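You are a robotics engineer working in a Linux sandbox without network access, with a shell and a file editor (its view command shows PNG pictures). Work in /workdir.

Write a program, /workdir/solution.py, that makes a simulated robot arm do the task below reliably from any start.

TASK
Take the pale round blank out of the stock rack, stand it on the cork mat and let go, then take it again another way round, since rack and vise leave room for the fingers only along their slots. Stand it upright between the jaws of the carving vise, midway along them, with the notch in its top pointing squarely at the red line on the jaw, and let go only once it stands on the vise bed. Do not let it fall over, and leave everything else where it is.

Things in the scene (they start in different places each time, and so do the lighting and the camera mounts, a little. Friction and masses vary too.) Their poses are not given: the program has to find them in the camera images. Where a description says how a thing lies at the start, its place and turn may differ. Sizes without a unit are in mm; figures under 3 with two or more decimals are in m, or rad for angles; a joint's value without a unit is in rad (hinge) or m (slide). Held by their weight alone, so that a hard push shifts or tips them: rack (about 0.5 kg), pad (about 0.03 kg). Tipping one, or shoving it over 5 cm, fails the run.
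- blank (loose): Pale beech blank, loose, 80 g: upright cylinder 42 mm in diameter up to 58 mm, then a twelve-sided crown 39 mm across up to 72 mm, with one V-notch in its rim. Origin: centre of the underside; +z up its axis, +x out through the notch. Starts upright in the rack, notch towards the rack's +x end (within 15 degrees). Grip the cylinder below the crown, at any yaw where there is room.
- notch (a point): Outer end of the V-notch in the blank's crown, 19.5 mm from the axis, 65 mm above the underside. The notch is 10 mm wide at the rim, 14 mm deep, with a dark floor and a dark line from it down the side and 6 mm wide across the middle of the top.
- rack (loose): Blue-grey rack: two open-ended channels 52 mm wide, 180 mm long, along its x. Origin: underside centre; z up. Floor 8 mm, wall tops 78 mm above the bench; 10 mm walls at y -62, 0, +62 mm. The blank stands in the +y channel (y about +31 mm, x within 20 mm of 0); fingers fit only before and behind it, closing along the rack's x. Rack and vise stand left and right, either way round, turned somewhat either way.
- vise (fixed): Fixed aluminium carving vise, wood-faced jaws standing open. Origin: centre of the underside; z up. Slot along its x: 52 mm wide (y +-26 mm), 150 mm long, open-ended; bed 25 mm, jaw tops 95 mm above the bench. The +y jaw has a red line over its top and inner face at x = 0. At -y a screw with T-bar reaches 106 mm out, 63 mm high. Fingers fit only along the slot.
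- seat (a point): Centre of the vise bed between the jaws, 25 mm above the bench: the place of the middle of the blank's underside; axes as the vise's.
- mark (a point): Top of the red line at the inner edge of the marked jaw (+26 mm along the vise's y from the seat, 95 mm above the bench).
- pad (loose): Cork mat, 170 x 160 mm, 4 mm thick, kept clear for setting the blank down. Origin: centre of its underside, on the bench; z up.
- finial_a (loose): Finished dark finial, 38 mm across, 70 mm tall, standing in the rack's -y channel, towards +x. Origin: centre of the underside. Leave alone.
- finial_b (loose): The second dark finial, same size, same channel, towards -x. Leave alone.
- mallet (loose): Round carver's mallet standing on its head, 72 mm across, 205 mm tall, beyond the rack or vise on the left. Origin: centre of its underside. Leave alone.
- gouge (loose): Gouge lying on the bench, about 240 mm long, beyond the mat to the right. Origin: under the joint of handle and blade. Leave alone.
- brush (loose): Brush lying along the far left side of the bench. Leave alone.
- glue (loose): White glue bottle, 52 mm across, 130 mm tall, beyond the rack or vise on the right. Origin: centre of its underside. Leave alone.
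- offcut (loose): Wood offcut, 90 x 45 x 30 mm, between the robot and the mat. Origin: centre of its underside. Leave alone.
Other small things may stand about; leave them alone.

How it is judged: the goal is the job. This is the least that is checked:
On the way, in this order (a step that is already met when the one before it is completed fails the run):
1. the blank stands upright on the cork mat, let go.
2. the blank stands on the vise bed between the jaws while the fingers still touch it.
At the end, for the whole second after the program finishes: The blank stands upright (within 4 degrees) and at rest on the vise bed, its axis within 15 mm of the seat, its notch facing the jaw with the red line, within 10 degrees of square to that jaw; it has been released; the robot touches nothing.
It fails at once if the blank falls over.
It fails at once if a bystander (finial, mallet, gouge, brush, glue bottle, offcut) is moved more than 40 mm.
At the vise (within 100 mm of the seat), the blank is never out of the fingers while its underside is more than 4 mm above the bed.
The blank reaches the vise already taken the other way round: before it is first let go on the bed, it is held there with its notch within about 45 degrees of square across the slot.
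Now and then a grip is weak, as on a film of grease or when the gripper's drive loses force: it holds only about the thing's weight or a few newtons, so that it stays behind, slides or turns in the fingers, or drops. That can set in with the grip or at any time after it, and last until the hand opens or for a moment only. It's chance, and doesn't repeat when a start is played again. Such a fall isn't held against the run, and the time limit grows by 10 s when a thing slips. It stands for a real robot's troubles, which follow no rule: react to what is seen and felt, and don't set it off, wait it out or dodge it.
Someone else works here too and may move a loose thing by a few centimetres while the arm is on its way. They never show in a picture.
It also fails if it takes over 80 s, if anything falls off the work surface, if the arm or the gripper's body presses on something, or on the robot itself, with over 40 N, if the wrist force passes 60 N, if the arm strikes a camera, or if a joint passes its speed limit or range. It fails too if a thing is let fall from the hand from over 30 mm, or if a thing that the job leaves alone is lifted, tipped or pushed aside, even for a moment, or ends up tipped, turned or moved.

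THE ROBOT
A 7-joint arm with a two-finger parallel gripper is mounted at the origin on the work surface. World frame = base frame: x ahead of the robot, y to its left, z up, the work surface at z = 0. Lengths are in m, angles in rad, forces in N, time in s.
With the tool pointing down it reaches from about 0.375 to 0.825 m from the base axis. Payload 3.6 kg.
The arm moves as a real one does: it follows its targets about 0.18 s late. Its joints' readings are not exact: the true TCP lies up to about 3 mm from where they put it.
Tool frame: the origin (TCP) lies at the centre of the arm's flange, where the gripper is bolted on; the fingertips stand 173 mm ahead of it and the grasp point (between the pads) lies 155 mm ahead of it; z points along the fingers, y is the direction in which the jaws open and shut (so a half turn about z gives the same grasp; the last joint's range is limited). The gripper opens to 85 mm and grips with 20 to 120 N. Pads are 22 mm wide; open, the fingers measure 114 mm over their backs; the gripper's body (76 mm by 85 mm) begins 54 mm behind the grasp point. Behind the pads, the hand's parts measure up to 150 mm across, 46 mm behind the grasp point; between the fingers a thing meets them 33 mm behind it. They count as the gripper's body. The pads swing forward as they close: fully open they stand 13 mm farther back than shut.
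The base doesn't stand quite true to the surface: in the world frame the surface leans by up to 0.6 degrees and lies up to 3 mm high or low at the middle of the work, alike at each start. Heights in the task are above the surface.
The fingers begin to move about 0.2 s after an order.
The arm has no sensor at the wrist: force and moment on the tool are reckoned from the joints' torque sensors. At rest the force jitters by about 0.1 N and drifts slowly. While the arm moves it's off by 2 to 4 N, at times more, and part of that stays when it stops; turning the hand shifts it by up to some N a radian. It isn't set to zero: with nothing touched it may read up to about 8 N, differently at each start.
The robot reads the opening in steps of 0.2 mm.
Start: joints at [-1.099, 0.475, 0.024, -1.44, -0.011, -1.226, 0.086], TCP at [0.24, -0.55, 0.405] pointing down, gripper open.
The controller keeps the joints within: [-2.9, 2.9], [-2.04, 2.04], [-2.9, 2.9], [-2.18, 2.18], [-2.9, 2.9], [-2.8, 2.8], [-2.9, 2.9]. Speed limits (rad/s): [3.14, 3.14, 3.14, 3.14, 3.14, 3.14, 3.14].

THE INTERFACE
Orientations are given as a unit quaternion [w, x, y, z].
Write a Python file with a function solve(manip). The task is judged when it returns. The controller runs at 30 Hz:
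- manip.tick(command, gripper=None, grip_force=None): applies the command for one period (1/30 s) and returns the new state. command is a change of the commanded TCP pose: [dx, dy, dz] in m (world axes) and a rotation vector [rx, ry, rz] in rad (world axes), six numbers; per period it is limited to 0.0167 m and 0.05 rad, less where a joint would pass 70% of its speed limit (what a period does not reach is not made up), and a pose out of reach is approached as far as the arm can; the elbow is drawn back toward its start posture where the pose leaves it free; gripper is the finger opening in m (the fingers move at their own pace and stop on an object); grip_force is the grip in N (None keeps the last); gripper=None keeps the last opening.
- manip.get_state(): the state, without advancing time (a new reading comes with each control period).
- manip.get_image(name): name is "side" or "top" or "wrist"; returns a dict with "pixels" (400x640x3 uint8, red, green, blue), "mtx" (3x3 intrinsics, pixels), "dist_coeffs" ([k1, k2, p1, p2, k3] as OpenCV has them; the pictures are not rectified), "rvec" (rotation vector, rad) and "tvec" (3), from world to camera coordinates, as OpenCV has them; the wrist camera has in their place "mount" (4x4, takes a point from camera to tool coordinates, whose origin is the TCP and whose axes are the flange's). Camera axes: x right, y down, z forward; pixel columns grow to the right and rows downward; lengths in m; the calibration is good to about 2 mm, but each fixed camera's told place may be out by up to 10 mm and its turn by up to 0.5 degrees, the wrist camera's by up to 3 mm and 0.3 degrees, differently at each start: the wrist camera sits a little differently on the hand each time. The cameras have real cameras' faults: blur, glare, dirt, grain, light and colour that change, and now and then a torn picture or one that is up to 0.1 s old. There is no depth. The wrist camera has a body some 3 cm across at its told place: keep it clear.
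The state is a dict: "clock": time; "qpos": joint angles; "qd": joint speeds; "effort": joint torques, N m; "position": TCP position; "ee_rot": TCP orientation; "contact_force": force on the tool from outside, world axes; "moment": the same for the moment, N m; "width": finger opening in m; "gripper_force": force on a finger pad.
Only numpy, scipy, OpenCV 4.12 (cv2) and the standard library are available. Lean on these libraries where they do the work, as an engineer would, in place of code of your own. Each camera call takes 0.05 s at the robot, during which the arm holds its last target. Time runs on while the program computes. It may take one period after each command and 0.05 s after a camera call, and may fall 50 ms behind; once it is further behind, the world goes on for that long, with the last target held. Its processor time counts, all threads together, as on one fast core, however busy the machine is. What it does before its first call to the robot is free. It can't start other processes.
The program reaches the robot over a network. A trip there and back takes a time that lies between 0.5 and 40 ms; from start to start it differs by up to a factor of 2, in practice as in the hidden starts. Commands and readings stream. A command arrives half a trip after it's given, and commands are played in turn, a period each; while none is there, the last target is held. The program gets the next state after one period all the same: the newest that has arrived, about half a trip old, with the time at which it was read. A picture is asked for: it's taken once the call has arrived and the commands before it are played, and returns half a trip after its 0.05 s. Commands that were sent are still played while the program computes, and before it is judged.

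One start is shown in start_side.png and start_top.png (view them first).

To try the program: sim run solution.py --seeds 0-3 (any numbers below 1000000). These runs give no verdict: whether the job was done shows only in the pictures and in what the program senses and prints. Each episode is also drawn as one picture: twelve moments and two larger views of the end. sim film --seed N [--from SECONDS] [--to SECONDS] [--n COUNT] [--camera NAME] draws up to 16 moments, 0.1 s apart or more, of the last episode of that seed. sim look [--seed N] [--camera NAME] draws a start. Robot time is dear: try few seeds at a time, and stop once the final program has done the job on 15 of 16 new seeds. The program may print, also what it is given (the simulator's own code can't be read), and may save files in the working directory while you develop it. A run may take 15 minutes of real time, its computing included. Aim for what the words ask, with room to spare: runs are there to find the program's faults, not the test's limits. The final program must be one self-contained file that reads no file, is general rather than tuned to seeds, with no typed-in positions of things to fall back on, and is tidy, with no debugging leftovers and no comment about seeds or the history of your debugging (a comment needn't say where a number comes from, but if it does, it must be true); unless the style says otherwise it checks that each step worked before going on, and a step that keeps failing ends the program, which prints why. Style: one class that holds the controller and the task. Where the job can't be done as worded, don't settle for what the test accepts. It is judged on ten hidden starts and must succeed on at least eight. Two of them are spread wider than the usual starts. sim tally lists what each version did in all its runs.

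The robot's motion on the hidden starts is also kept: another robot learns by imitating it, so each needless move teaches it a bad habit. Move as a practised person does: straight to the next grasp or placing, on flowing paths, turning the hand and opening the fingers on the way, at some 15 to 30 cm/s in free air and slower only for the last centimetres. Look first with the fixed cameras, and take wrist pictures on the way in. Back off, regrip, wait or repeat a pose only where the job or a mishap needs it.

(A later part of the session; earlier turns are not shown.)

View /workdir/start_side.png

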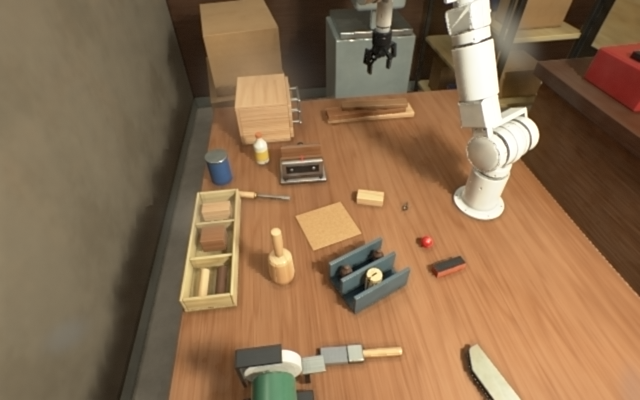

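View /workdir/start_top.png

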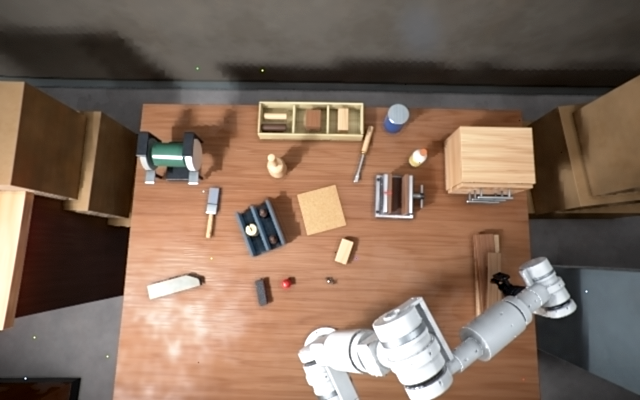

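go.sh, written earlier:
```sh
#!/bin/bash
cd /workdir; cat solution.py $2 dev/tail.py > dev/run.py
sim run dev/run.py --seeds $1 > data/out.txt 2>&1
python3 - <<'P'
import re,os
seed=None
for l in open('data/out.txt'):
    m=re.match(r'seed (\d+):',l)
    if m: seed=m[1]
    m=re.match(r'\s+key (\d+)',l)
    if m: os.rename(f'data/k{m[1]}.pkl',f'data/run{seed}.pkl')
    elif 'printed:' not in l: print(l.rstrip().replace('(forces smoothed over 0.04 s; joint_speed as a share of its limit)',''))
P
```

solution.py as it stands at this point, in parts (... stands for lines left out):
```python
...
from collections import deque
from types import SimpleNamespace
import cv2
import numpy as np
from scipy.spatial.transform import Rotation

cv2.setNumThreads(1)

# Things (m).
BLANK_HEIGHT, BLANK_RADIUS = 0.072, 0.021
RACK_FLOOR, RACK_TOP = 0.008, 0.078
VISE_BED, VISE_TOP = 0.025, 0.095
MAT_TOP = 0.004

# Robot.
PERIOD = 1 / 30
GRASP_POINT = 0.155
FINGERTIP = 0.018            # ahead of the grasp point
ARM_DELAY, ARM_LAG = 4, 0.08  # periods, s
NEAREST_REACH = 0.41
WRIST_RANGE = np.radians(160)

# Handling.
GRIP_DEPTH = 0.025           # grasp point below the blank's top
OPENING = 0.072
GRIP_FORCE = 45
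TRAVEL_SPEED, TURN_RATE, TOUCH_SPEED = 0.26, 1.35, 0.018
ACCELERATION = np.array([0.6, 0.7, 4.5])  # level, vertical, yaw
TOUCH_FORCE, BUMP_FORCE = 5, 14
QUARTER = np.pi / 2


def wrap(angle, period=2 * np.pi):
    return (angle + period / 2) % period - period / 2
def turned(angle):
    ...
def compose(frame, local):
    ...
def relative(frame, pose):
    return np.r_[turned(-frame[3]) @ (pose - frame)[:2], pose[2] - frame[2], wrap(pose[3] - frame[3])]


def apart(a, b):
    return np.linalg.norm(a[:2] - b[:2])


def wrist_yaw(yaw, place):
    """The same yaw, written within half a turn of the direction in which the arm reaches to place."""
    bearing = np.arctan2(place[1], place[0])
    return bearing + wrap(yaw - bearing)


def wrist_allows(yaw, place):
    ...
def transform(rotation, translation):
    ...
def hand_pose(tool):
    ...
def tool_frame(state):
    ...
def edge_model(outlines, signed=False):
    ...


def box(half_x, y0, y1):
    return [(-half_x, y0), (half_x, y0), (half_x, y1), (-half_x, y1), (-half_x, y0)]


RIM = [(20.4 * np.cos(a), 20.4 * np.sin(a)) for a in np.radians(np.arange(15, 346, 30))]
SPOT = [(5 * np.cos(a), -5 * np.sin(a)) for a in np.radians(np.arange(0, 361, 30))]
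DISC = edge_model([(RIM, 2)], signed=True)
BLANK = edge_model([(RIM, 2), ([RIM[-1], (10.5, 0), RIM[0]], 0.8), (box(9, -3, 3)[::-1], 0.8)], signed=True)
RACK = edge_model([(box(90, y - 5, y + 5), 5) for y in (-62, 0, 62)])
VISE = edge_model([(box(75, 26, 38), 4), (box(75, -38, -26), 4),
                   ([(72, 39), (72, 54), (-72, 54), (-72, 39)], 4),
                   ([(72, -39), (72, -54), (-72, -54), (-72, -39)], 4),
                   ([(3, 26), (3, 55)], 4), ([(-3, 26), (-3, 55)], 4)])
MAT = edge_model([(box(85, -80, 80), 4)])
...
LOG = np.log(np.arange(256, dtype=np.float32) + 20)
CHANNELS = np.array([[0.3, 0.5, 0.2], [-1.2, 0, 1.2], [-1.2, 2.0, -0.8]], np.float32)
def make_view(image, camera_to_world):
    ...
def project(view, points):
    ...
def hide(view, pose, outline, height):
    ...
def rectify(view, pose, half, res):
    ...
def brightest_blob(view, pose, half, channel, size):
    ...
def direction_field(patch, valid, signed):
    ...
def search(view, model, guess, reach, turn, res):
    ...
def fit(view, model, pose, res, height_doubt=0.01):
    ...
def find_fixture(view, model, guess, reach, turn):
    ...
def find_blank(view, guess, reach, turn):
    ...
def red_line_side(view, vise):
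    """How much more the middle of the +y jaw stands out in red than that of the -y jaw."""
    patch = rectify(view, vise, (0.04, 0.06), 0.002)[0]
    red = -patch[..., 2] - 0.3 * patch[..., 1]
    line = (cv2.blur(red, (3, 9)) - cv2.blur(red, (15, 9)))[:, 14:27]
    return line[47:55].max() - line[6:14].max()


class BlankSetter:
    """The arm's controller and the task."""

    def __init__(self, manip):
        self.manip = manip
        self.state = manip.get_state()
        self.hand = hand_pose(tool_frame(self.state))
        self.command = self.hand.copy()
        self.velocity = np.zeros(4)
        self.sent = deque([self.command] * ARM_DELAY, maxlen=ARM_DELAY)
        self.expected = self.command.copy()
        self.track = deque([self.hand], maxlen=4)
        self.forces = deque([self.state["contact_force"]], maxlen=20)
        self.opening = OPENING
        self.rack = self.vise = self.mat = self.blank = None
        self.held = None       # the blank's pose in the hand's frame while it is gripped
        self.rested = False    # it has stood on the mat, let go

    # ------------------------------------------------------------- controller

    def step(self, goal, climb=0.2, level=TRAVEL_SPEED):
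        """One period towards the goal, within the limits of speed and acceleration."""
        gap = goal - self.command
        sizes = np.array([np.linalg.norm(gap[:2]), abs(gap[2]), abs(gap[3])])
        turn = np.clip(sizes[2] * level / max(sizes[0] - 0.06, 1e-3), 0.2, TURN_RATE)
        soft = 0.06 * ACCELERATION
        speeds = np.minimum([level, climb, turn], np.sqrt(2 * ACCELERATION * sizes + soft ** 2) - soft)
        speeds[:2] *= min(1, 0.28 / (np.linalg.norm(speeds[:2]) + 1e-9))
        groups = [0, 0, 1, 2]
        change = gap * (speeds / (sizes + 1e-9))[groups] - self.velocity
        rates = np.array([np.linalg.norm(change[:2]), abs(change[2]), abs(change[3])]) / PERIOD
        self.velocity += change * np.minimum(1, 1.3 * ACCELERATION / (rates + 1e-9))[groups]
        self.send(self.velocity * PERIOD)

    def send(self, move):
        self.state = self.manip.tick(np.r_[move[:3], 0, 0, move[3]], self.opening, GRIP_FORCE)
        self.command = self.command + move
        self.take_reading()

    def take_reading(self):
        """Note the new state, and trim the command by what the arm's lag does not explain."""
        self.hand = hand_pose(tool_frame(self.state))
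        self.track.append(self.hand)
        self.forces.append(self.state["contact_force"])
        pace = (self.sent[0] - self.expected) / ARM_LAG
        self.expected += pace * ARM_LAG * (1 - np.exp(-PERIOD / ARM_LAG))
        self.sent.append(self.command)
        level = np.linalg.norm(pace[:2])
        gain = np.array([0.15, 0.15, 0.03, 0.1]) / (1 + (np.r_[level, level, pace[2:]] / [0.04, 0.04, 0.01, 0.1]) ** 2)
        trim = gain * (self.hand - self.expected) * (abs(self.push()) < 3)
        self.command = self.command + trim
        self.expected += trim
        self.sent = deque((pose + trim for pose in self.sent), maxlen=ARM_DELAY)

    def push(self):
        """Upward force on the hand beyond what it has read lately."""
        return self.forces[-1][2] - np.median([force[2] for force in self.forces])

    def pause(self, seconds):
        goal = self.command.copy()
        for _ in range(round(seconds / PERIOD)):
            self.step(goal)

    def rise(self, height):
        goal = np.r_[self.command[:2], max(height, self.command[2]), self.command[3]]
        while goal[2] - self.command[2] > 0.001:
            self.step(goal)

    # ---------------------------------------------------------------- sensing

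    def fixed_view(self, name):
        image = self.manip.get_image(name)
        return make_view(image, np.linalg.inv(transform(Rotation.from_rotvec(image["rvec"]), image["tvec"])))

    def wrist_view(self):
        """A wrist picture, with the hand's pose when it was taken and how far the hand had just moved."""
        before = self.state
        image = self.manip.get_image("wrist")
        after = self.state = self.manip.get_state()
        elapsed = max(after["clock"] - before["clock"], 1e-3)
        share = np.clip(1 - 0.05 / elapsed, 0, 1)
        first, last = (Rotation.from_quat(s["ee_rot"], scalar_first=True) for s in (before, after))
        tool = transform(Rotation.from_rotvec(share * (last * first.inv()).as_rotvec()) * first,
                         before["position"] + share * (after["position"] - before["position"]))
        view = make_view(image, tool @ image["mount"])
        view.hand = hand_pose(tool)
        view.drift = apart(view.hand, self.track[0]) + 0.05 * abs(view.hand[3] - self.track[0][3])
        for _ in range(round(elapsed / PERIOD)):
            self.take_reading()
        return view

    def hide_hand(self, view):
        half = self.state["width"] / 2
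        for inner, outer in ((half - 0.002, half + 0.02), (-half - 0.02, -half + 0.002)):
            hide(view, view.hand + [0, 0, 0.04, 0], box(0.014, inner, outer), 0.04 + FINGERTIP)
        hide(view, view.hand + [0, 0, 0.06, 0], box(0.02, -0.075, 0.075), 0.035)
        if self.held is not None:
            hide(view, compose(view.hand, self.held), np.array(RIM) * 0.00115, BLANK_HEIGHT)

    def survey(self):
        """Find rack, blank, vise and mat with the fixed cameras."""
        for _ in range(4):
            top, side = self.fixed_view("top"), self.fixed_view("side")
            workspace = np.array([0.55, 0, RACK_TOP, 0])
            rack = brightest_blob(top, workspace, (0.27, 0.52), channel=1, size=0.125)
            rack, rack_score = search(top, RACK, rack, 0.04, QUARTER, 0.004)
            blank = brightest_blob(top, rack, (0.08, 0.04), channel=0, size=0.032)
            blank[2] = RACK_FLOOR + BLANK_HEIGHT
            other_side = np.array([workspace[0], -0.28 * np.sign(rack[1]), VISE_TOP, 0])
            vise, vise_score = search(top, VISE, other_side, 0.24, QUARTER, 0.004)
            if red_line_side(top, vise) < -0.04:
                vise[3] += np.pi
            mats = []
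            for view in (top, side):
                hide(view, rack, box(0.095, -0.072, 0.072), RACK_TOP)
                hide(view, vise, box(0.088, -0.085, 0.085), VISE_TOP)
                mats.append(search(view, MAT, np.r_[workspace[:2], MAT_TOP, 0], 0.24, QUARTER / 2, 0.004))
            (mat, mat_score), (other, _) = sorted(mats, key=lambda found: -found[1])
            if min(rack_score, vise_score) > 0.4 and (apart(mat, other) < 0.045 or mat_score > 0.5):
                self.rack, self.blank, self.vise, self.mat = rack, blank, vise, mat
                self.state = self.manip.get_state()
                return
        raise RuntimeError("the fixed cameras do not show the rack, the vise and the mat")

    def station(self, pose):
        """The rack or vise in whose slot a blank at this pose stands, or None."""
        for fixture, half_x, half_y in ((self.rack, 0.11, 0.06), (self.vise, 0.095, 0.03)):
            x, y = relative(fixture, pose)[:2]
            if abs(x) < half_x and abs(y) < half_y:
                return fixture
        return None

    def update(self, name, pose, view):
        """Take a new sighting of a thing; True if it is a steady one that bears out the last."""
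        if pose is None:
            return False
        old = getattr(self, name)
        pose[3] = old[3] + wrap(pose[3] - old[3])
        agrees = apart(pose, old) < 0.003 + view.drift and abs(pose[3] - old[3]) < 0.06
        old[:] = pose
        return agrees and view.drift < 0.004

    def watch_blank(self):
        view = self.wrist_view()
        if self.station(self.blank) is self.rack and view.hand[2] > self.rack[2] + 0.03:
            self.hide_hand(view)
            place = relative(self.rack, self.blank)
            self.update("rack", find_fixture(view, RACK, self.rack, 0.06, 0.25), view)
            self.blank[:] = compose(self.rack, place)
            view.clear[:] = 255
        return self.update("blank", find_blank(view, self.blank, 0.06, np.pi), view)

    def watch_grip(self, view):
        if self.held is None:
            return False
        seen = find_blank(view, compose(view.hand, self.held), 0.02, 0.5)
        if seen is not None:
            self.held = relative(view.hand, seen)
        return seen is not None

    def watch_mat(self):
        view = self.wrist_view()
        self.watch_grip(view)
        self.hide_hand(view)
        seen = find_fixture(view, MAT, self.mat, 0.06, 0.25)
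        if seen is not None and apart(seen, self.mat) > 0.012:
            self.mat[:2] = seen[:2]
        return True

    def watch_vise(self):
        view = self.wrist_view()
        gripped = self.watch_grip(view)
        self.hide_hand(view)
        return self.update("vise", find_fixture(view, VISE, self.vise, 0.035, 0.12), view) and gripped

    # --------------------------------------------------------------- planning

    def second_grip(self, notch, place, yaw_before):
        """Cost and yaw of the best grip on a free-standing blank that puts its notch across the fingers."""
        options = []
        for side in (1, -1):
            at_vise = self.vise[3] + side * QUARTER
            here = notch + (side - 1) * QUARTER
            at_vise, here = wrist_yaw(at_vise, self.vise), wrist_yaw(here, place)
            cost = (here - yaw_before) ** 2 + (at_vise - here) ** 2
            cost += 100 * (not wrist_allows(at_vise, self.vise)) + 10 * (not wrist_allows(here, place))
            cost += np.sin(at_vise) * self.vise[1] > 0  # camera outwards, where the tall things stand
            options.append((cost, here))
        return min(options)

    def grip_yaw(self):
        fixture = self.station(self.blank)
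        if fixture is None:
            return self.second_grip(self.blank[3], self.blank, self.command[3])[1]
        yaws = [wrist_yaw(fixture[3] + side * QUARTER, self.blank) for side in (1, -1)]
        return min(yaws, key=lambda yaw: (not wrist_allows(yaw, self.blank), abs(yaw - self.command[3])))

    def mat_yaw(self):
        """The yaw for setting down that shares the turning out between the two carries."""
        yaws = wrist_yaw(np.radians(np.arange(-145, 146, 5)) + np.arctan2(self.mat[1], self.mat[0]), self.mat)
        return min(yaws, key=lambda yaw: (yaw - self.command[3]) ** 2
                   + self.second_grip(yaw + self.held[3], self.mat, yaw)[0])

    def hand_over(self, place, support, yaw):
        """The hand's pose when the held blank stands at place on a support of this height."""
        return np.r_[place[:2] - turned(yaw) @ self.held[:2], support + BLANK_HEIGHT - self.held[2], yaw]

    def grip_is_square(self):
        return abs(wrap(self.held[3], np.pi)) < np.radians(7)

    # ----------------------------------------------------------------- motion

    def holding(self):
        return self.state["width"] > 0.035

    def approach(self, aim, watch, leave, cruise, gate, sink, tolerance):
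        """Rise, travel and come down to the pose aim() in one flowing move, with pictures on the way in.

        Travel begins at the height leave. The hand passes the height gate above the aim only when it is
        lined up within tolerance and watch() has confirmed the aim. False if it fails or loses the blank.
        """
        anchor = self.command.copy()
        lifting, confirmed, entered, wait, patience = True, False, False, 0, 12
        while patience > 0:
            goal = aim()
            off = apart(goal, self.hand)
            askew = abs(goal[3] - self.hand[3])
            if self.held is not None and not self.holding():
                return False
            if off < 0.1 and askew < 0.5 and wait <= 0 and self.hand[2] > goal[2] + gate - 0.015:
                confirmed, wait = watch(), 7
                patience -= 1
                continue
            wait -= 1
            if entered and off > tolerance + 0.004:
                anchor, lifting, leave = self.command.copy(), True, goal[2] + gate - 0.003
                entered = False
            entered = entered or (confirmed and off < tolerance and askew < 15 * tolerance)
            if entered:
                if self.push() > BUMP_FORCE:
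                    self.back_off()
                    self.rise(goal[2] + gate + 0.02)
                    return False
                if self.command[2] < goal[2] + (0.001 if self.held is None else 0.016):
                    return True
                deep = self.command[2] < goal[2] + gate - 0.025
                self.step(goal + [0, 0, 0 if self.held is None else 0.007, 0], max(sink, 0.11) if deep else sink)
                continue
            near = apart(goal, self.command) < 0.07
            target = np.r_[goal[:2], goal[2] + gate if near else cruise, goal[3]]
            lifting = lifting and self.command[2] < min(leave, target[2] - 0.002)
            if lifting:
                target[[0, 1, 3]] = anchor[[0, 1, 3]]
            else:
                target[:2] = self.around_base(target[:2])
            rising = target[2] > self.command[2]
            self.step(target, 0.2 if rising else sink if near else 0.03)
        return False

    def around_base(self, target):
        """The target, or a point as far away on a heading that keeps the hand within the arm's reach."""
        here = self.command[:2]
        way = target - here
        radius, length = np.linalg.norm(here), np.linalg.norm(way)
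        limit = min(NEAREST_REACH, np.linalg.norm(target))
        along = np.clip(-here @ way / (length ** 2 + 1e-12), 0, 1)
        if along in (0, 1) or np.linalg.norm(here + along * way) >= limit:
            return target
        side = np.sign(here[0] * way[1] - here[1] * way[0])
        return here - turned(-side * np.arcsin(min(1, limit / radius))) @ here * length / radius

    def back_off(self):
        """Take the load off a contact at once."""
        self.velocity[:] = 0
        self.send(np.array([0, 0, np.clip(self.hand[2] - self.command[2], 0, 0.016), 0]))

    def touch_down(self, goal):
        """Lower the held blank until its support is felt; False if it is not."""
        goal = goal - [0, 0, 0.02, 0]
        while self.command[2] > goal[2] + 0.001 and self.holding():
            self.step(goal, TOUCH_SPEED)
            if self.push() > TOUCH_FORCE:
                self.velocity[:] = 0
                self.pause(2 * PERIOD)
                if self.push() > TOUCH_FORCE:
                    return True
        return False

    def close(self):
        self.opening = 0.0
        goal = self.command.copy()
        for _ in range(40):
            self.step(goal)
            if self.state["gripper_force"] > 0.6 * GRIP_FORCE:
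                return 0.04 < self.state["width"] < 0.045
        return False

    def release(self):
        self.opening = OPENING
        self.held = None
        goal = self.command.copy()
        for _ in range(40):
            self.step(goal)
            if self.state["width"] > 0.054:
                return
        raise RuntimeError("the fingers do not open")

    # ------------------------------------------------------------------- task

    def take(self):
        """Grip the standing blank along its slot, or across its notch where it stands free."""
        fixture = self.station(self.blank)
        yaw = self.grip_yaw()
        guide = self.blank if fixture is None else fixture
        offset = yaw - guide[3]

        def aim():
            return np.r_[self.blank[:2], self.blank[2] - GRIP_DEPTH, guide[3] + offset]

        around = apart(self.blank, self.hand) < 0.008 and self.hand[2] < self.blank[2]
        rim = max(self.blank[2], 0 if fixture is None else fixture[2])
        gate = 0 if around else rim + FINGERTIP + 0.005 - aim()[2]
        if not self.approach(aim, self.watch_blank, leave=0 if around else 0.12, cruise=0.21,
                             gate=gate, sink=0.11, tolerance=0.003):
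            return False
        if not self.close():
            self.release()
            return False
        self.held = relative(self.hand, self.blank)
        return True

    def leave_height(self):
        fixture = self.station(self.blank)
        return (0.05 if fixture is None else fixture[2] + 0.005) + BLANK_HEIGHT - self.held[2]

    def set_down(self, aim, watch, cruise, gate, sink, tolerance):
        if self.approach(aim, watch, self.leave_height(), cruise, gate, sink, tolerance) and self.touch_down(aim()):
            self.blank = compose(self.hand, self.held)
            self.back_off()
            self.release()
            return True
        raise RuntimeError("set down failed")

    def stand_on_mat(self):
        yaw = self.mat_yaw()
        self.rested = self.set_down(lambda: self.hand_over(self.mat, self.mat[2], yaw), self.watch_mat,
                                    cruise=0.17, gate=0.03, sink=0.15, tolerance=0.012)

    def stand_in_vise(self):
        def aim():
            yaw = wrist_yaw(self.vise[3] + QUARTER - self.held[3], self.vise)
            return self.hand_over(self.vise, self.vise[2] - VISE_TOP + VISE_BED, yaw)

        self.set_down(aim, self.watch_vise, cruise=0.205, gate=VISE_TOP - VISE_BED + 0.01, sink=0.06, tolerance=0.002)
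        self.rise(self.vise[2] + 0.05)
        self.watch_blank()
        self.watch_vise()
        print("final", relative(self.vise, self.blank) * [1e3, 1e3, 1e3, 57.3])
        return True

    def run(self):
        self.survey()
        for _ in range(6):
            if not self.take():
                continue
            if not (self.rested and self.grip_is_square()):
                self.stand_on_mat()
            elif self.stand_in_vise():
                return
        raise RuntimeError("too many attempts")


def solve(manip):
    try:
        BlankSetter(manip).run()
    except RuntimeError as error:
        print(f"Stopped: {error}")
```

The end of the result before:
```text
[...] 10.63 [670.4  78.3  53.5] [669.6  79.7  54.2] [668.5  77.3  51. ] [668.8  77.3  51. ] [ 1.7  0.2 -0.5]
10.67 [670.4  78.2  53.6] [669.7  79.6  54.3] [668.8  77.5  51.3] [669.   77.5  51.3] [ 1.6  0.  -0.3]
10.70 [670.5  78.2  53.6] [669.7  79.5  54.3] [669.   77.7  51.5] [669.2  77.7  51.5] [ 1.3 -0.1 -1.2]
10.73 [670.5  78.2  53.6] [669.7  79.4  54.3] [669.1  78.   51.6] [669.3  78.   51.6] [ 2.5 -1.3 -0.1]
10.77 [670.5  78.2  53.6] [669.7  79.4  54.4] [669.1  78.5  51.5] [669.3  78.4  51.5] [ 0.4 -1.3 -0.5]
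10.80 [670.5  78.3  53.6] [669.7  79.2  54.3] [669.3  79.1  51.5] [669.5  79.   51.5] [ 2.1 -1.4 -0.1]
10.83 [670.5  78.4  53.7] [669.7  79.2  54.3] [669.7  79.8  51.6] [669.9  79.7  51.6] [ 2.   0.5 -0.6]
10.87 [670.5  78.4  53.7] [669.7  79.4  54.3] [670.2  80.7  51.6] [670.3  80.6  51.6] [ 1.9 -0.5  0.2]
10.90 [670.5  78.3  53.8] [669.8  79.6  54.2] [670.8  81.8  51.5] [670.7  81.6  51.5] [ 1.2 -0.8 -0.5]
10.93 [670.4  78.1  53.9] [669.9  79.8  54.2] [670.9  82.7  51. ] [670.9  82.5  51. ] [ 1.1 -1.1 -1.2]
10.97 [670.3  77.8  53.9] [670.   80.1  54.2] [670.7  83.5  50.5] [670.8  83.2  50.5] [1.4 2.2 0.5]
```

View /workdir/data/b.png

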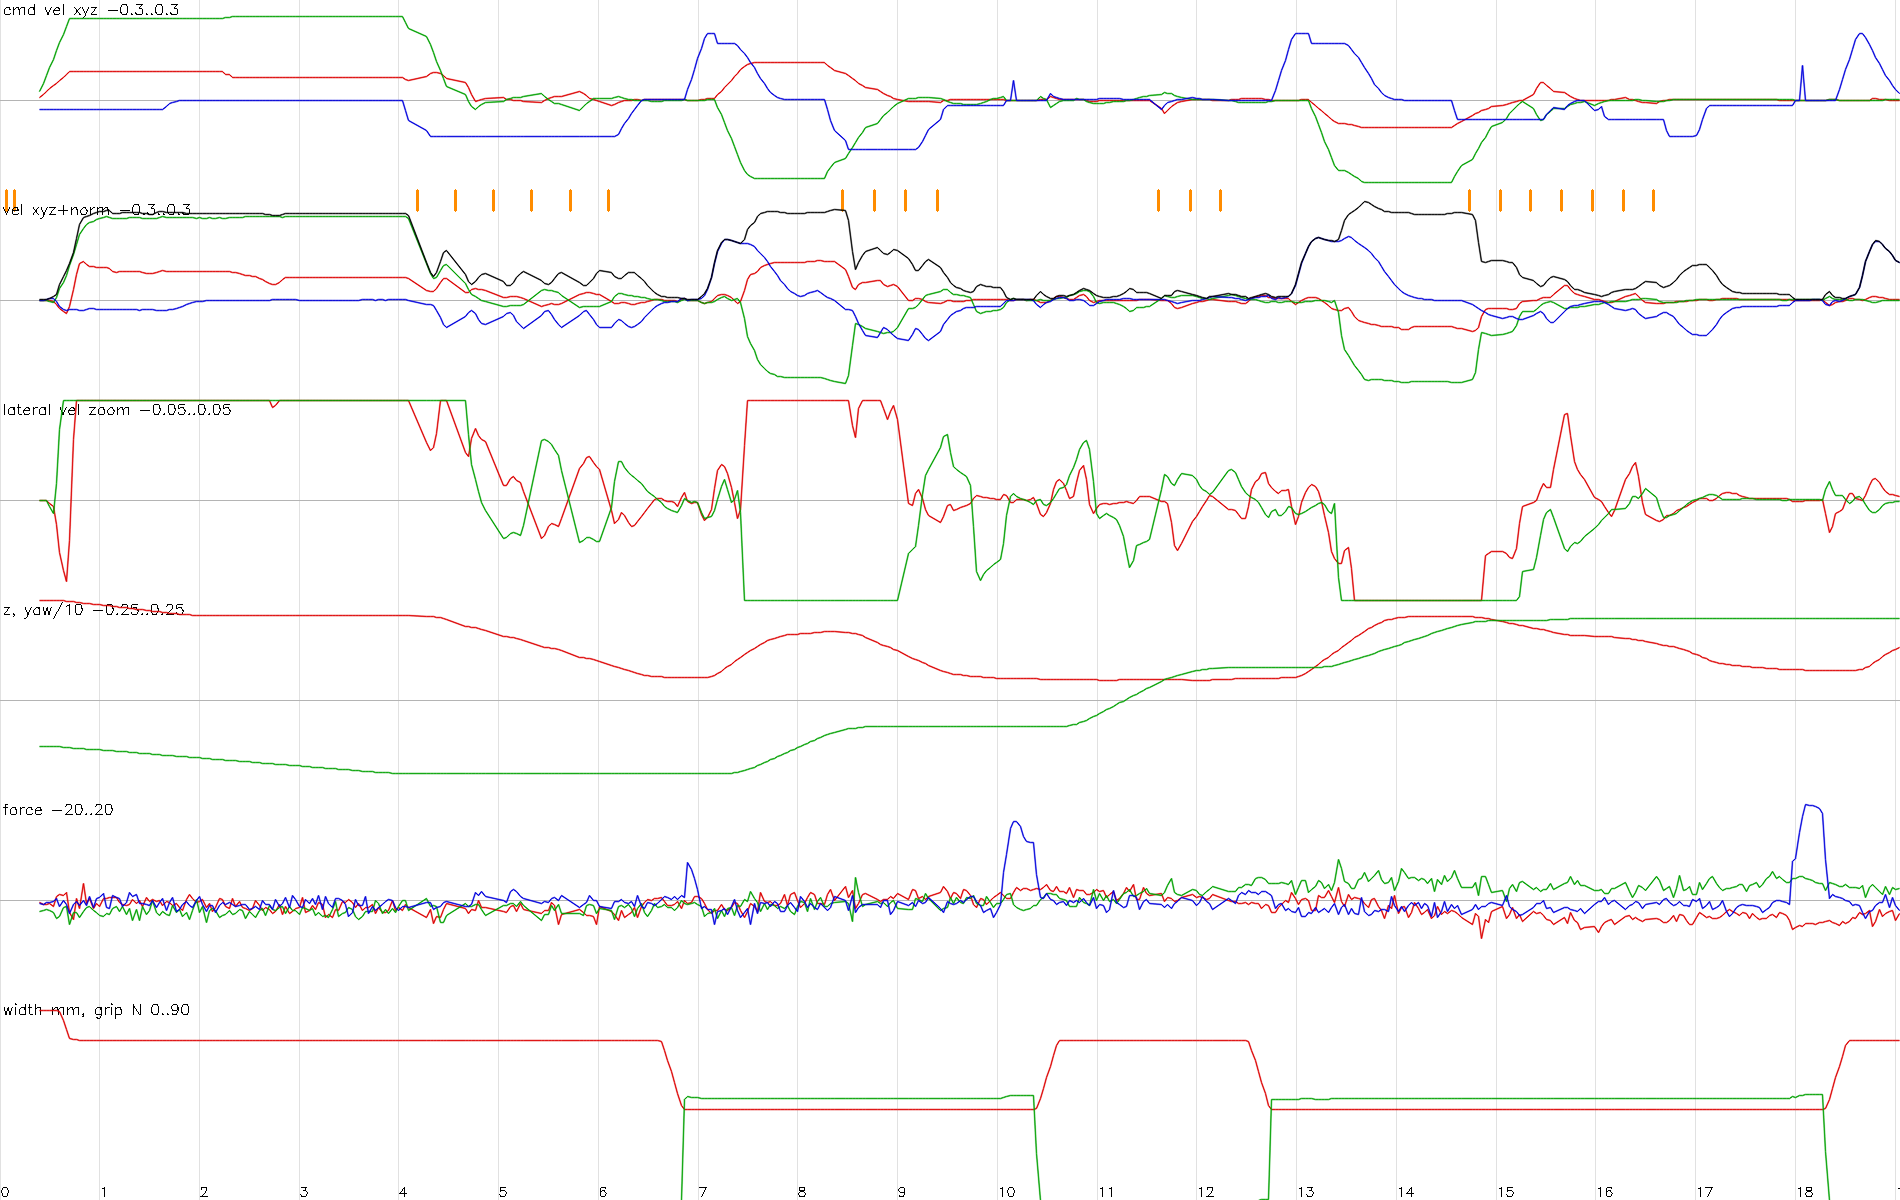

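```bash
cd /workdir; cat > dev/id.py <<'E'
import numpy as np, pickle
def solve(m):
    s=m.get_state(); log=[]; c=np.array([.24,-.55,.405])
    def tick(d):
        nonlocal c
        c=c+d; log.append((c.copy(),m.tick(np.r_[d,0,0,0])))
    def mv(d,n,w,smooth=False):
        t=np.linspace(0,1,n+1); u=np.diff(t*t*(3-2*t) if smooth else t)
        for k in u: tick(np.array(d)*k)
        for i in range(w): tick(np.zeros(3))
    mv([.42,.6,-.03],90,25,True)
    for d,n in ((.001,1),(-.001,15),(.003,3),(-.003,15),(.003,30),(-.01,10)): mv([0,d,0],n,25)
    for d,n in ((.003,3),(-.003,15)): mv([d,0,0],n,25)
    mv([0,0,-.1],30,20,True)
    pickle.dump(log,open('data/id%d.pkl'%int(abs(s['contact_force'][0])*1000),'wb'))
E
sim run dev/id.py --seeds 1-2 | grep ran; python3 - <<'E'
import pickle,glob,numpy as np,cv2
img=np.full((1200,1900,3),255,'u1')
for r,f in enumerate(sorted(glob.glob('data/id*.pkl'))):
    L=pickle.load(open(f,'rb'))[80:]; C=np.array([l[0] for l in L]); M=np.array([l[1]['position'] for l in L]); n=len(L)
    for k in (0,1):
        y0=150+300*(2*r+k); ref=C[30,k]
        for g in range(-8,9,2): cv2.line(img,(0,y0+g*15),(1900,y0+g*15),(225,225,225))
        for Y,col in ((C,(0,0,0)),(M,(0,0,255))): cv2.polylines(img,[np.c_[np.arange(n)*1900/n,y0-np.clip((Y[:,k]-ref)*15000,-150,150)].astype('i4')],False,col,1,cv2.LINE_AA)
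    print(f,n/30)
cv2.imwrite('data/b.png',img)
E
```

View /workdir/data/b.png

```text
seed 1: ran (16.55 s)
seed 2: ran (16.55 s)
data/id153.pkl 12.566666666666666
data/id464.pkl 12.566666666666666
```

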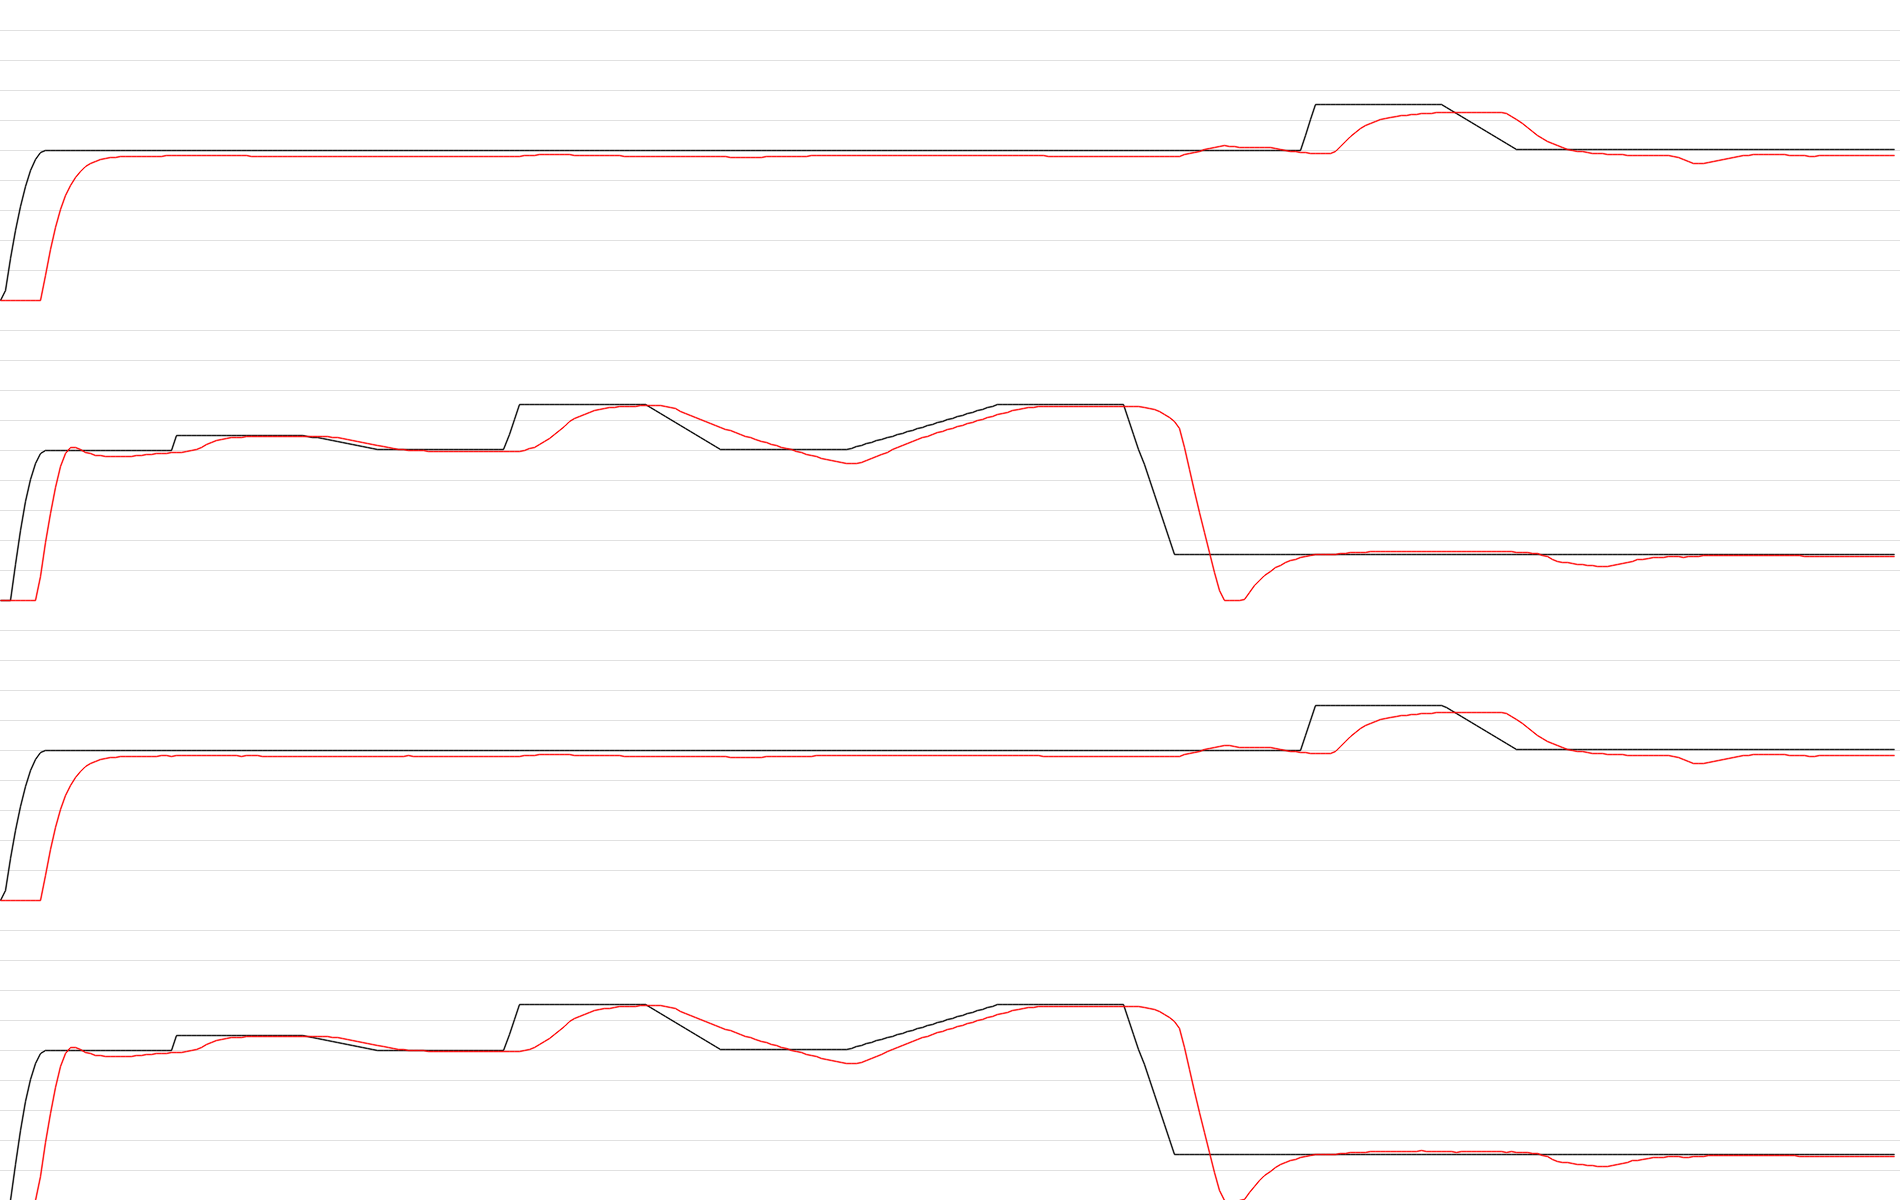

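```bash
cd /workdir; python3 - <<'E'
s=open('solution.py').read()
head=s[:s.index('class BlankSetter')]
head=head.replace('''ARM_DELAY, ARM_LAG = 4, 0.08  # periods, s
''','''START_TARGET = np.array([0.24, -0.55, 0.405])  # the commanded TCP position that the moves add to
''').replace('''SPOT = [(5 * np.cos(a), -5 * np.sin(a)) for a in np.radians(np.arange(0, 361, 30))]
''','').replace('''RACK_FLOOR, RACK_TOP = 0.008, 0.078''','RACK_FLOOR, RACK_TOP, RACK_CHANNEL = 0.008, 0.078, 0.031').replace("BLANK_HEIGHT, BLANK_RADIUS = 0.072, 0.021","BLANK_HEIGHT = 0.072")
head=head.replace("np.array([0.6, 0.7, 4.5])","np.array([0.65, 0.8, 5.0])").replace("TOUCH_SPEED = 0.26, 1.35, 0.018","TOUCH_SPEED = 0.26, 1.4, 0.016")
body='''class BlankSetter:
    """The arm's controller and the task."""

    def __init__(self, manip):
        self.manip = manip
        self.state = manip.get_state()
        self.hand = hand_pose(tool_frame(self.state))
        self.command = np.r_[START_TARGET - [0, 0, GRASP_POINT], self.hand[3]]
        self.velocity = np.zeros(4)
        self.resting = 0       # periods for which the command has not changed
        self.forces = deque([self.state["contact_force"][2]], maxlen=20)
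        self.opening = OPENING
        self.rack = self.vise = self.mat = self.blank = None
        self.blank_seen = self.rack_seen = False  # by the wrist camera, where they now stand
        self.held = None       # the blank's pose in the hand's frame while it is gripped
        self.rested = False    # it has stood on the mat, let go

    # ------------------------------------------------------------- controller

    def step(self, goal, climb=0.22):
        """One period towards the goal, within the limits of speed and acceleration."""
        gap = goal - self.command
        sizes = np.array([np.linalg.norm(gap[:2]), abs(gap[2]), abs(gap[3])])
        turn = np.clip(sizes[2] * TRAVEL_SPEED / max(sizes[0] - 0.08, 1e-3), 0.2, TURN_RATE)
        soft = ACCELERATION * [0.09, 0.05, 0.05]
        speeds = np.minimum([TRAVEL_SPEED, climb, turn], np.sqrt(2 * ACCELERATION * sizes + soft ** 2) - soft)
        speeds[:2] *= min(1, 0.28 / (np.linalg.norm(speeds[:2]) + 1e-9))
        groups = [0, 0, 1, 2]
        change = gap * (speeds / (sizes + 1e-9))[groups] - self.velocity
        rates = np.array([np.linalg.norm(change[:2]), abs(change[2]), abs(change[3])]) / PERIOD
        self.velocity += change * np.minimum(1, 1.3 * ACCELERATION / (rates + 1e-9))[groups]
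        self.send(self.velocity * PERIOD)

    def send(self, move):
        self.read(self.manip.tick(np.r_[move[:3], 0, 0, move[3]], self.opening, GRIP_FORCE))
        self.command = self.command + move
        self.resting = self.resting + 1 if np.abs(move).max() < 5e-5 else 0
        if self.resting > 24 and abs(self.push()) < 3:  # the arm has settled: it is where it was sent
            self.command, self.resting = self.hand.copy(), 0

    def read(self, state):
        self.state = state
        self.hand = hand_pose(tool_frame(state))
        self.forces.append(state["contact_force"][2])

    def push(self):
        """Upward force on the hand beyond what it has read lately."""
        return self.forces[-1] - np.median(self.forces)

    def back_off(self):
        """Take the load off a contact at once."""
        self.velocity[:] = 0
        self.send(np.array([0, 0, np.clip(self.hand[2] - self.command[2], 0, 0.016), 0]))

    def rise(self, height):
        goal = np.r_[self.command[:2], max(height, self.command[2]), self.command[3]]
        while goal[2] - self.command[2] > 0.001:
            self.step(goal)

    def around_base(self, target):
        """The target, or a point as far away on a heading that keeps the hand within the arm's reach."""
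        here = self.command[:2]
        way = target - here
        radius, length = np.linalg.norm(here), np.linalg.norm(way)
        limit = min(NEAREST_REACH, np.linalg.norm(target))
        along = np.clip(-here @ way / (length ** 2 + 1e-12), 0, 1)
        if along in (0, 1) or np.linalg.norm(here + along * way) >= limit:
            return target
        side = np.sign(here[0] * way[1] - here[1] * way[0])
        return here - turned(-side * np.arcsin(min(1, limit / radius))) @ here * length / radius

    # ---------------------------------------------------------------- sensing

    def fixed_view(self, name):
        image = self.manip.get_image(name)
        return make_view(image, np.linalg.inv(transform(Rotation.from_rotvec(image["rvec"]), image["tvec"])))

    def wrist_view(self):
        """A wrist picture, with the hand's pose at the moment it was taken."""
        before = self.manip.get_state()
        image = self.manip.get_image("wrist")
        self.read(self.manip.get_state())
        after = self.state
        share = np.clip(1 - 0.05 / max(after["clock"] - before["clock"], 1e-3), 0, 1)
        first, last = (Rotation.from_quat(s["ee_rot"], scalar_first=True) for s in (before, after))
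        tool = transform(Rotation.from_rotvec(share * (last * first.inv()).as_rotvec()) * first,
                         before["position"] + share * (after["position"] - before["position"]))
        view = make_view(image, tool @ image["mount"])
        view.hand = hand_pose(tool)
        return view

    def hide_hand(self, view):
        half = self.state["width"] / 2
        for inner, outer in ((half - 0.002, half + 0.02), (-half - 0.02, -half + 0.002)):
            hide(view, view.hand + [0, 0, 0.04, 0], box(0.014, inner, outer), 0.04 + FINGERTIP)
        hide(view, view.hand + [0, 0, 0.06, 0], box(0.02, -0.075, 0.075), 0.035)
        if self.held is not None:
            hide(view, compose(view.hand, self.held), np.array(RIM) * 0.00115, BLANK_HEIGHT)

    def survey(self):
        """Find rack, blank, vise and mat with the fixed cameras."""
        for _ in range(4):
            top, side = self.fixed_view("top"), self.fixed_view("side")
            workspace = np.array([0.55, 0, RACK_TOP, 0])
            rack = brightest_blob(top, workspace, (0.27, 0.52), channel=1, size=0.125)
            rack, rack_score = search(top, RACK, rack, 0.04, QUARTER, 0.004)
            blank = brightest_blob(top, rack, (0.08, 0.04), channel=0, size=0.032)
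            blank[2] = RACK_FLOOR + BLANK_HEIGHT
            other_side = np.array([workspace[0], -0.28 * np.sign(rack[1]), VISE_TOP, 0])
            vise, vise_score = search(top, VISE, other_side, 0.24, QUARTER, 0.004)
            if red_line_side(top, vise) < -0.04:
                vise[3] += np.pi
            mats = []
            for view in (top, side):
                hide(view, rack, box(0.095, -0.072, 0.072), RACK_TOP)
                hide(view, vise, box(0.088, -0.085, 0.085), VISE_TOP)
                mats.append(search(view, MAT, np.r_[workspace[:2], MAT_TOP, 0], 0.24, QUARTER / 2, 0.004))
            (mat, mat_score), (other, _) = sorted(mats, key=lambda found: -found[1])
            if min(rack_score, vise_score) > 0.4 and (apart(mat, other) < 0.045 or mat_score > 0.5):
                self.rack, self.blank, self.vise, self.mat = rack, blank, vise, mat
                return
        raise RuntimeError("the fixed cameras do not show the rack, the vise and the mat")

    def station(self, pose):
        """The rack or vise in whose slot a blank at this pose stands, or None."""
        for fixture, half_x, half_y in ((self.rack, 0.11, 0.06), (self.vise, 0.095, 0.03)):
            x, y = relative(fixture, pose)[:2]
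            if abs(x) < half_x and abs(y) < half_y:
                return fixture
        return None

    def watch_blank(self, slack=0.003):
        """Sight the standing blank, and its rack if it has moved; True if that bears out the last sighting."""
        view = self.wrist_view()
        seen = find_blank(view, self.blank, 0.06, 0.5 if self.blank_seen else np.pi)
        if seen is None:
            self.blank_seen = False
            return False
        in_rack = self.station(self.blank) is self.rack
        place = relative(self.rack, self.blank)
        steady = revise(self.blank, seen, slack) and self.blank_seen
        self.blank_seen = True
        if in_rack and not (steady and self.rack_seen):
            self.hide_hand(view)
            self.rack[:2] = seen[:2] - turned(self.rack[3]) @ [place[0], np.sign(place[1]) * RACK_CHANNEL]
            rack = find_fixture(view, RACK, self.rack, (0.045, 0.015), 0.25)
            self.rack_seen = rack is not None
            if self.rack_seen:
                revise(self.rack, rack, slack)
        return steady

    def watch_grip(self, view):
        seen = find_blank(view, compose(view.hand, self.held), 0.02, 0.5)
        if seen is not None:
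            self.held = relative(view.hand, seen)
        return seen is not None

    def watch_mat(self):
        view = self.wrist_view()
        self.watch_grip(view)
        self.hide_hand(view)
        seen = find_fixture(view, MAT, self.mat, 0.06, 0.25)
        if seen is not None:
            self.mat[[0, 1, 3]] = seen[[0, 1, 3]]
        return True

    def watch_vise(self):
        view = self.wrist_view()
        gripped = self.watch_grip(view)
        self.hide_hand(view)
        seen = find_fixture(view, VISE, self.vise, 0.035, 0.12)
        if seen is None:
            return False
        seen[2] = np.clip(seen[2], VISE_TOP - 0.007, VISE_TOP + 0.007)
        return revise(self.vise, seen, 0.002) and gripped

    # --------------------------------------------------------------- planning

    def second_grip(self, notch, place, yaw_before):
        """Cost and yaw of the best grip on a free-standing blank that puts its notch across the fingers."""
        options = []
        for side in (1, -1):
            at_vise = wrist_yaw(self.vise[3] + side * QUARTER, self.vise)
            here = wrist_yaw(notch + (side - 1) * QUARTER, place)
            cost = (here - yaw_before) ** 2 + (at_vise - here) ** 2
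            cost += 100 * (not wrist_allows(at_vise, self.vise)) + 10 * (not wrist_allows(here, place))
            cost += np.sin(at_vise) * self.vise[1] < 0  # a camera that trails sees the vise late
            options.append((cost, here))
        return min(options)

    def grip_yaw(self):
        fixture = self.station(self.blank)
        if fixture is None:
            return self.second_grip(self.blank[3], self.blank, self.command[3])[1]
        yaws = [wrist_yaw(fixture[3] + side * QUARTER, self.blank) for side in (1, -1)]
        return min(yaws, key=lambda yaw: (not wrist_allows(yaw, self.blank), abs(yaw - self.command[3])))

    def mat_yaw(self):
        """The yaw for setting down that shares the turning out between the two carries."""
        yaws = np.radians(np.arange(-145, 146, 5)) + np.arctan2(self.mat[1], self.mat[0])
        return min(yaws, key=lambda yaw: (yaw - self.command[3]) ** 2
                   + self.second_grip(yaw + self.held[3], self.mat, yaw)[0])

    def hand_over(self, place, support, yaw):
        """The hand's pose when the held blank stands at place on a support of this height."""
        return np.r_[place[:2] - turned(yaw) @ self.held[:2], support + BLANK_HEIGHT - self.held[2], yaw]

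    def grip_is_square(self):
        return abs(wrap(self.held[3], np.pi)) < np.radians(7)

    # ----------------------------------------------------------------- motion

    def holding(self):
        return self.state["width"] > 0.035

    def approach(self, aim, watch, leave, cruise, gate, sink, slack, tolerance):
        """Rise, travel and come down to the pose aim() in one flowing move, with pictures on the way in.

        Travel begins at the height leave and runs at the height cruise. The hand sinks past gate above
        the aim only when watch() has confirmed the aim and it is lined up within tolerance. Once it is
        there, it ignores changes of aim below slack. False if it fails or loses the blank.
        """
        anchor, goal = self.command.copy(), self.command.copy()
        lifting, confirmed, entered, wait, pictures = True, False, False, 0, 0
        while pictures < 14:
            if self.held is not None and not self.holding():
                return False
            latest = aim()
            far = apart(latest, self.command)
            if far > 0.015 or apart(latest, goal) > slack:
                goal[:2] = latest[:2]
            goal[2:] = np.where(np.abs(latest - goal)[2:] > [0.003, 0.02], latest[2:], goal[2:])
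            far, off, askew = apart(goal, self.command), apart(goal, self.hand), abs(goal[3] - self.hand[3])
            due = not entered or self.hand[2] > goal[2] + gate + 0.003
            if due and off < 0.13 and askew < 0.45 and wait <= 0 and (not lifting or far < 0.01):
                confirmed, wait, pictures = watch(), 8, pictures + 1
                continue
            wait -= 1
            if entered and far > tolerance + slack:
                anchor, lifting, entered, leave = self.command.copy(), True, False, goal[2] + gate - 0.003
            entered = entered or (confirmed and far < tolerance / 2 and off < tolerance and askew < 15 * tolerance)
            if entered:
                if self.push() > BUMP_FORCE:
                    self.back_off()
                    self.rise(goal[2] + gate + 0.02)
                    return False
                if self.command[2] < goal[2] + (0.002 if self.held is None else 0.008):
                    return True
                deep = self.command[2] < goal[2] + gate - 0.015
                self.step(goal + [0, 0, 0 if self.held is None else 0.005, 0], max(sink, 0.14) if deep else sink)
                continue
            near = far < 0.07
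            target = np.r_[goal[:2], goal[2] + gate if near else cruise, goal[3]]
            lifting = lifting and self.command[2] < min(leave, target[2] - 0.002)
            if lifting:
                target[[0, 1, 3]] = anchor[[0, 1, 3]]
            else:
                target[:2] = self.around_base(target[:2])
            self.step(target, 0.22 if target[2] > self.command[2] else sink if near else 0.05)
        return False

    def touch_down(self, height):
        """Lower the held blank until its support, due at this height of the hand, is felt."""
        goal = np.r_[self.command[:2], height - 0.02, self.command[3]]
        while self.command[2] > goal[2] + 0.001 and self.holding():
            self.step(goal, TOUCH_SPEED)
            if self.push() > TOUCH_FORCE:
                self.velocity[:] = 0
                for _ in range(2):
                    self.send(np.zeros(4))
                if self.push() > TOUCH_FORCE:
                    return True
        return False

    def close(self):
        self.opening = 0.0
        goal = self.command.copy()
        for _ in range(30):
            self.step(goal)
            if self.state["gripper_force"] > 0.6 * GRIP_FORCE:
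                return 0.04 < self.state["width"] < 0.045
        return False

    def release(self):
        self.opening = OPENING
        self.held = None
        for _ in range(40):
            self.step(self.command)
            if self.state["width"] > 0.05:
                return
        raise RuntimeError("the fingers do not open")

    # ------------------------------------------------------------------- task

    def take(self):
        """Grip the standing blank along its slot, or across its notch where it stands free."""
        fixture = self.station(self.blank)
        guide = self.blank if fixture is None else fixture
        offset = self.grip_yaw() - guide[3]

        def aim():
            return np.r_[self.blank[:2], self.blank[2] - GRIP_DEPTH, guide[3] + offset]

        if apart(self.blank, self.hand) < 0.008 and self.hand[2] < self.blank[2] - 0.01:
            arrived = self.approach(aim, lambda: self.watch_blank(0.006), leave=0, cruise=self.command[2],
                                    gate=0, sink=0.1, slack=0.005, tolerance=0.008)
        else:
            rim = max(self.blank[2], guide[2])
            arrived = self.approach(aim, self.watch_blank, leave=rim + 0.025, cruise=0.195, sink=0.15,
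                                    gate=rim + FINGERTIP + 0.004 - aim()[2], slack=0.002, tolerance=0.007)
        if not arrived:
            return False
        if not self.close():
            self.release()
            return False
        self.held = relative(self.hand, self.blank)
        return True

    def set_down(self, aim, watch, **way):
        fixture = self.station(self.blank)
        leave = (0.05 if fixture is None else fixture[2] + 0.005) + BLANK_HEIGHT - self.held[2]
        if self.approach(aim, watch, leave, **way) and self.touch_down(aim()[2]):
            self.blank = compose(self.hand, self.held)
            self.back_off()
            self.release()
            return True
        self.recover()
        return False

    def recover(self):
        if self.holding():
            raise RuntimeError("set down failed")
        if apart(self.hand, self.blank) > 0.015:
            self.blank = np.r_[self.hand[:2], BLANK_HEIGHT + MAT_TOP, self.hand[3] + self.held[3]]
        self.release()
        self.blank_seen = False
        self.rise(0.17)
        for name in ("top", "side"):
            self.fixed_view(name)

    def stand_on_mat(self):
        yaw = self.mat_yaw()
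        if self.set_down(lambda: self.hand_over(self.mat, self.mat[2], yaw), self.watch_mat,
                         cruise=0.17, gate=0.02, sink=0.18, slack=0.015, tolerance=0.025):
            self.rested = True

    def stand_in_vise(self):
        def aim():
            yaw = wrist_yaw(self.vise[3] + QUARTER - self.held[3], self.vise)
            return self.hand_over(self.vise, self.vise[2] - VISE_TOP + VISE_BED, yaw)

        if not self.set_down(aim, self.watch_vise, cruise=0.195, gate=VISE_TOP - VISE_BED + 0.008,
                             sink=0.06, slack=0.001, tolerance=0.0025):
            return False
        self.rise(self.vise[2] + 0.05)
        self.watch_blank()
        return True

    def run(self):
        self.survey()
        for _ in range(6):
            if not self.take():
                continue
            if not (self.rested and self.grip_is_square()):
                self.stand_on_mat()
            elif self.stand_in_vise():
                return
        raise RuntimeError("too many attempts")


def solve(manip):
    try:
        BlankSetter(manip).run()
    except RuntimeError as error:
        print(f"Stopped: {error}")
'''
head=head.replace('''def wrist_yaw(''','''def revise(pose, seen, slack):
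    """Set the pose to a new sighting, in place; True if the two agree."""
    turn = wrap(seen[3] - pose[3])
    agree = apart(pose, seen) < slack and abs(turn) < 0.1
    pose[:] = *seen[:3], pose[3] + turn
    return agree


def wrist_yaw(''')
open('solution.py','w').write(head+body)
E
dev/go.sh 0,2,3,4 2>&1 | head -5; 
```

```text
seed 0: ran (35.67 s, 0.58 s of it while the program computed)
  peaks : {'wrist_N': 38.81, 'joint_speed': 0.4}
    Stopped: too many attempts
    END not seen TypeError("'NoneType' object is not subscriptable")
seed 2: ran (32.7 s, 0.42 s of it while the program computed)
```

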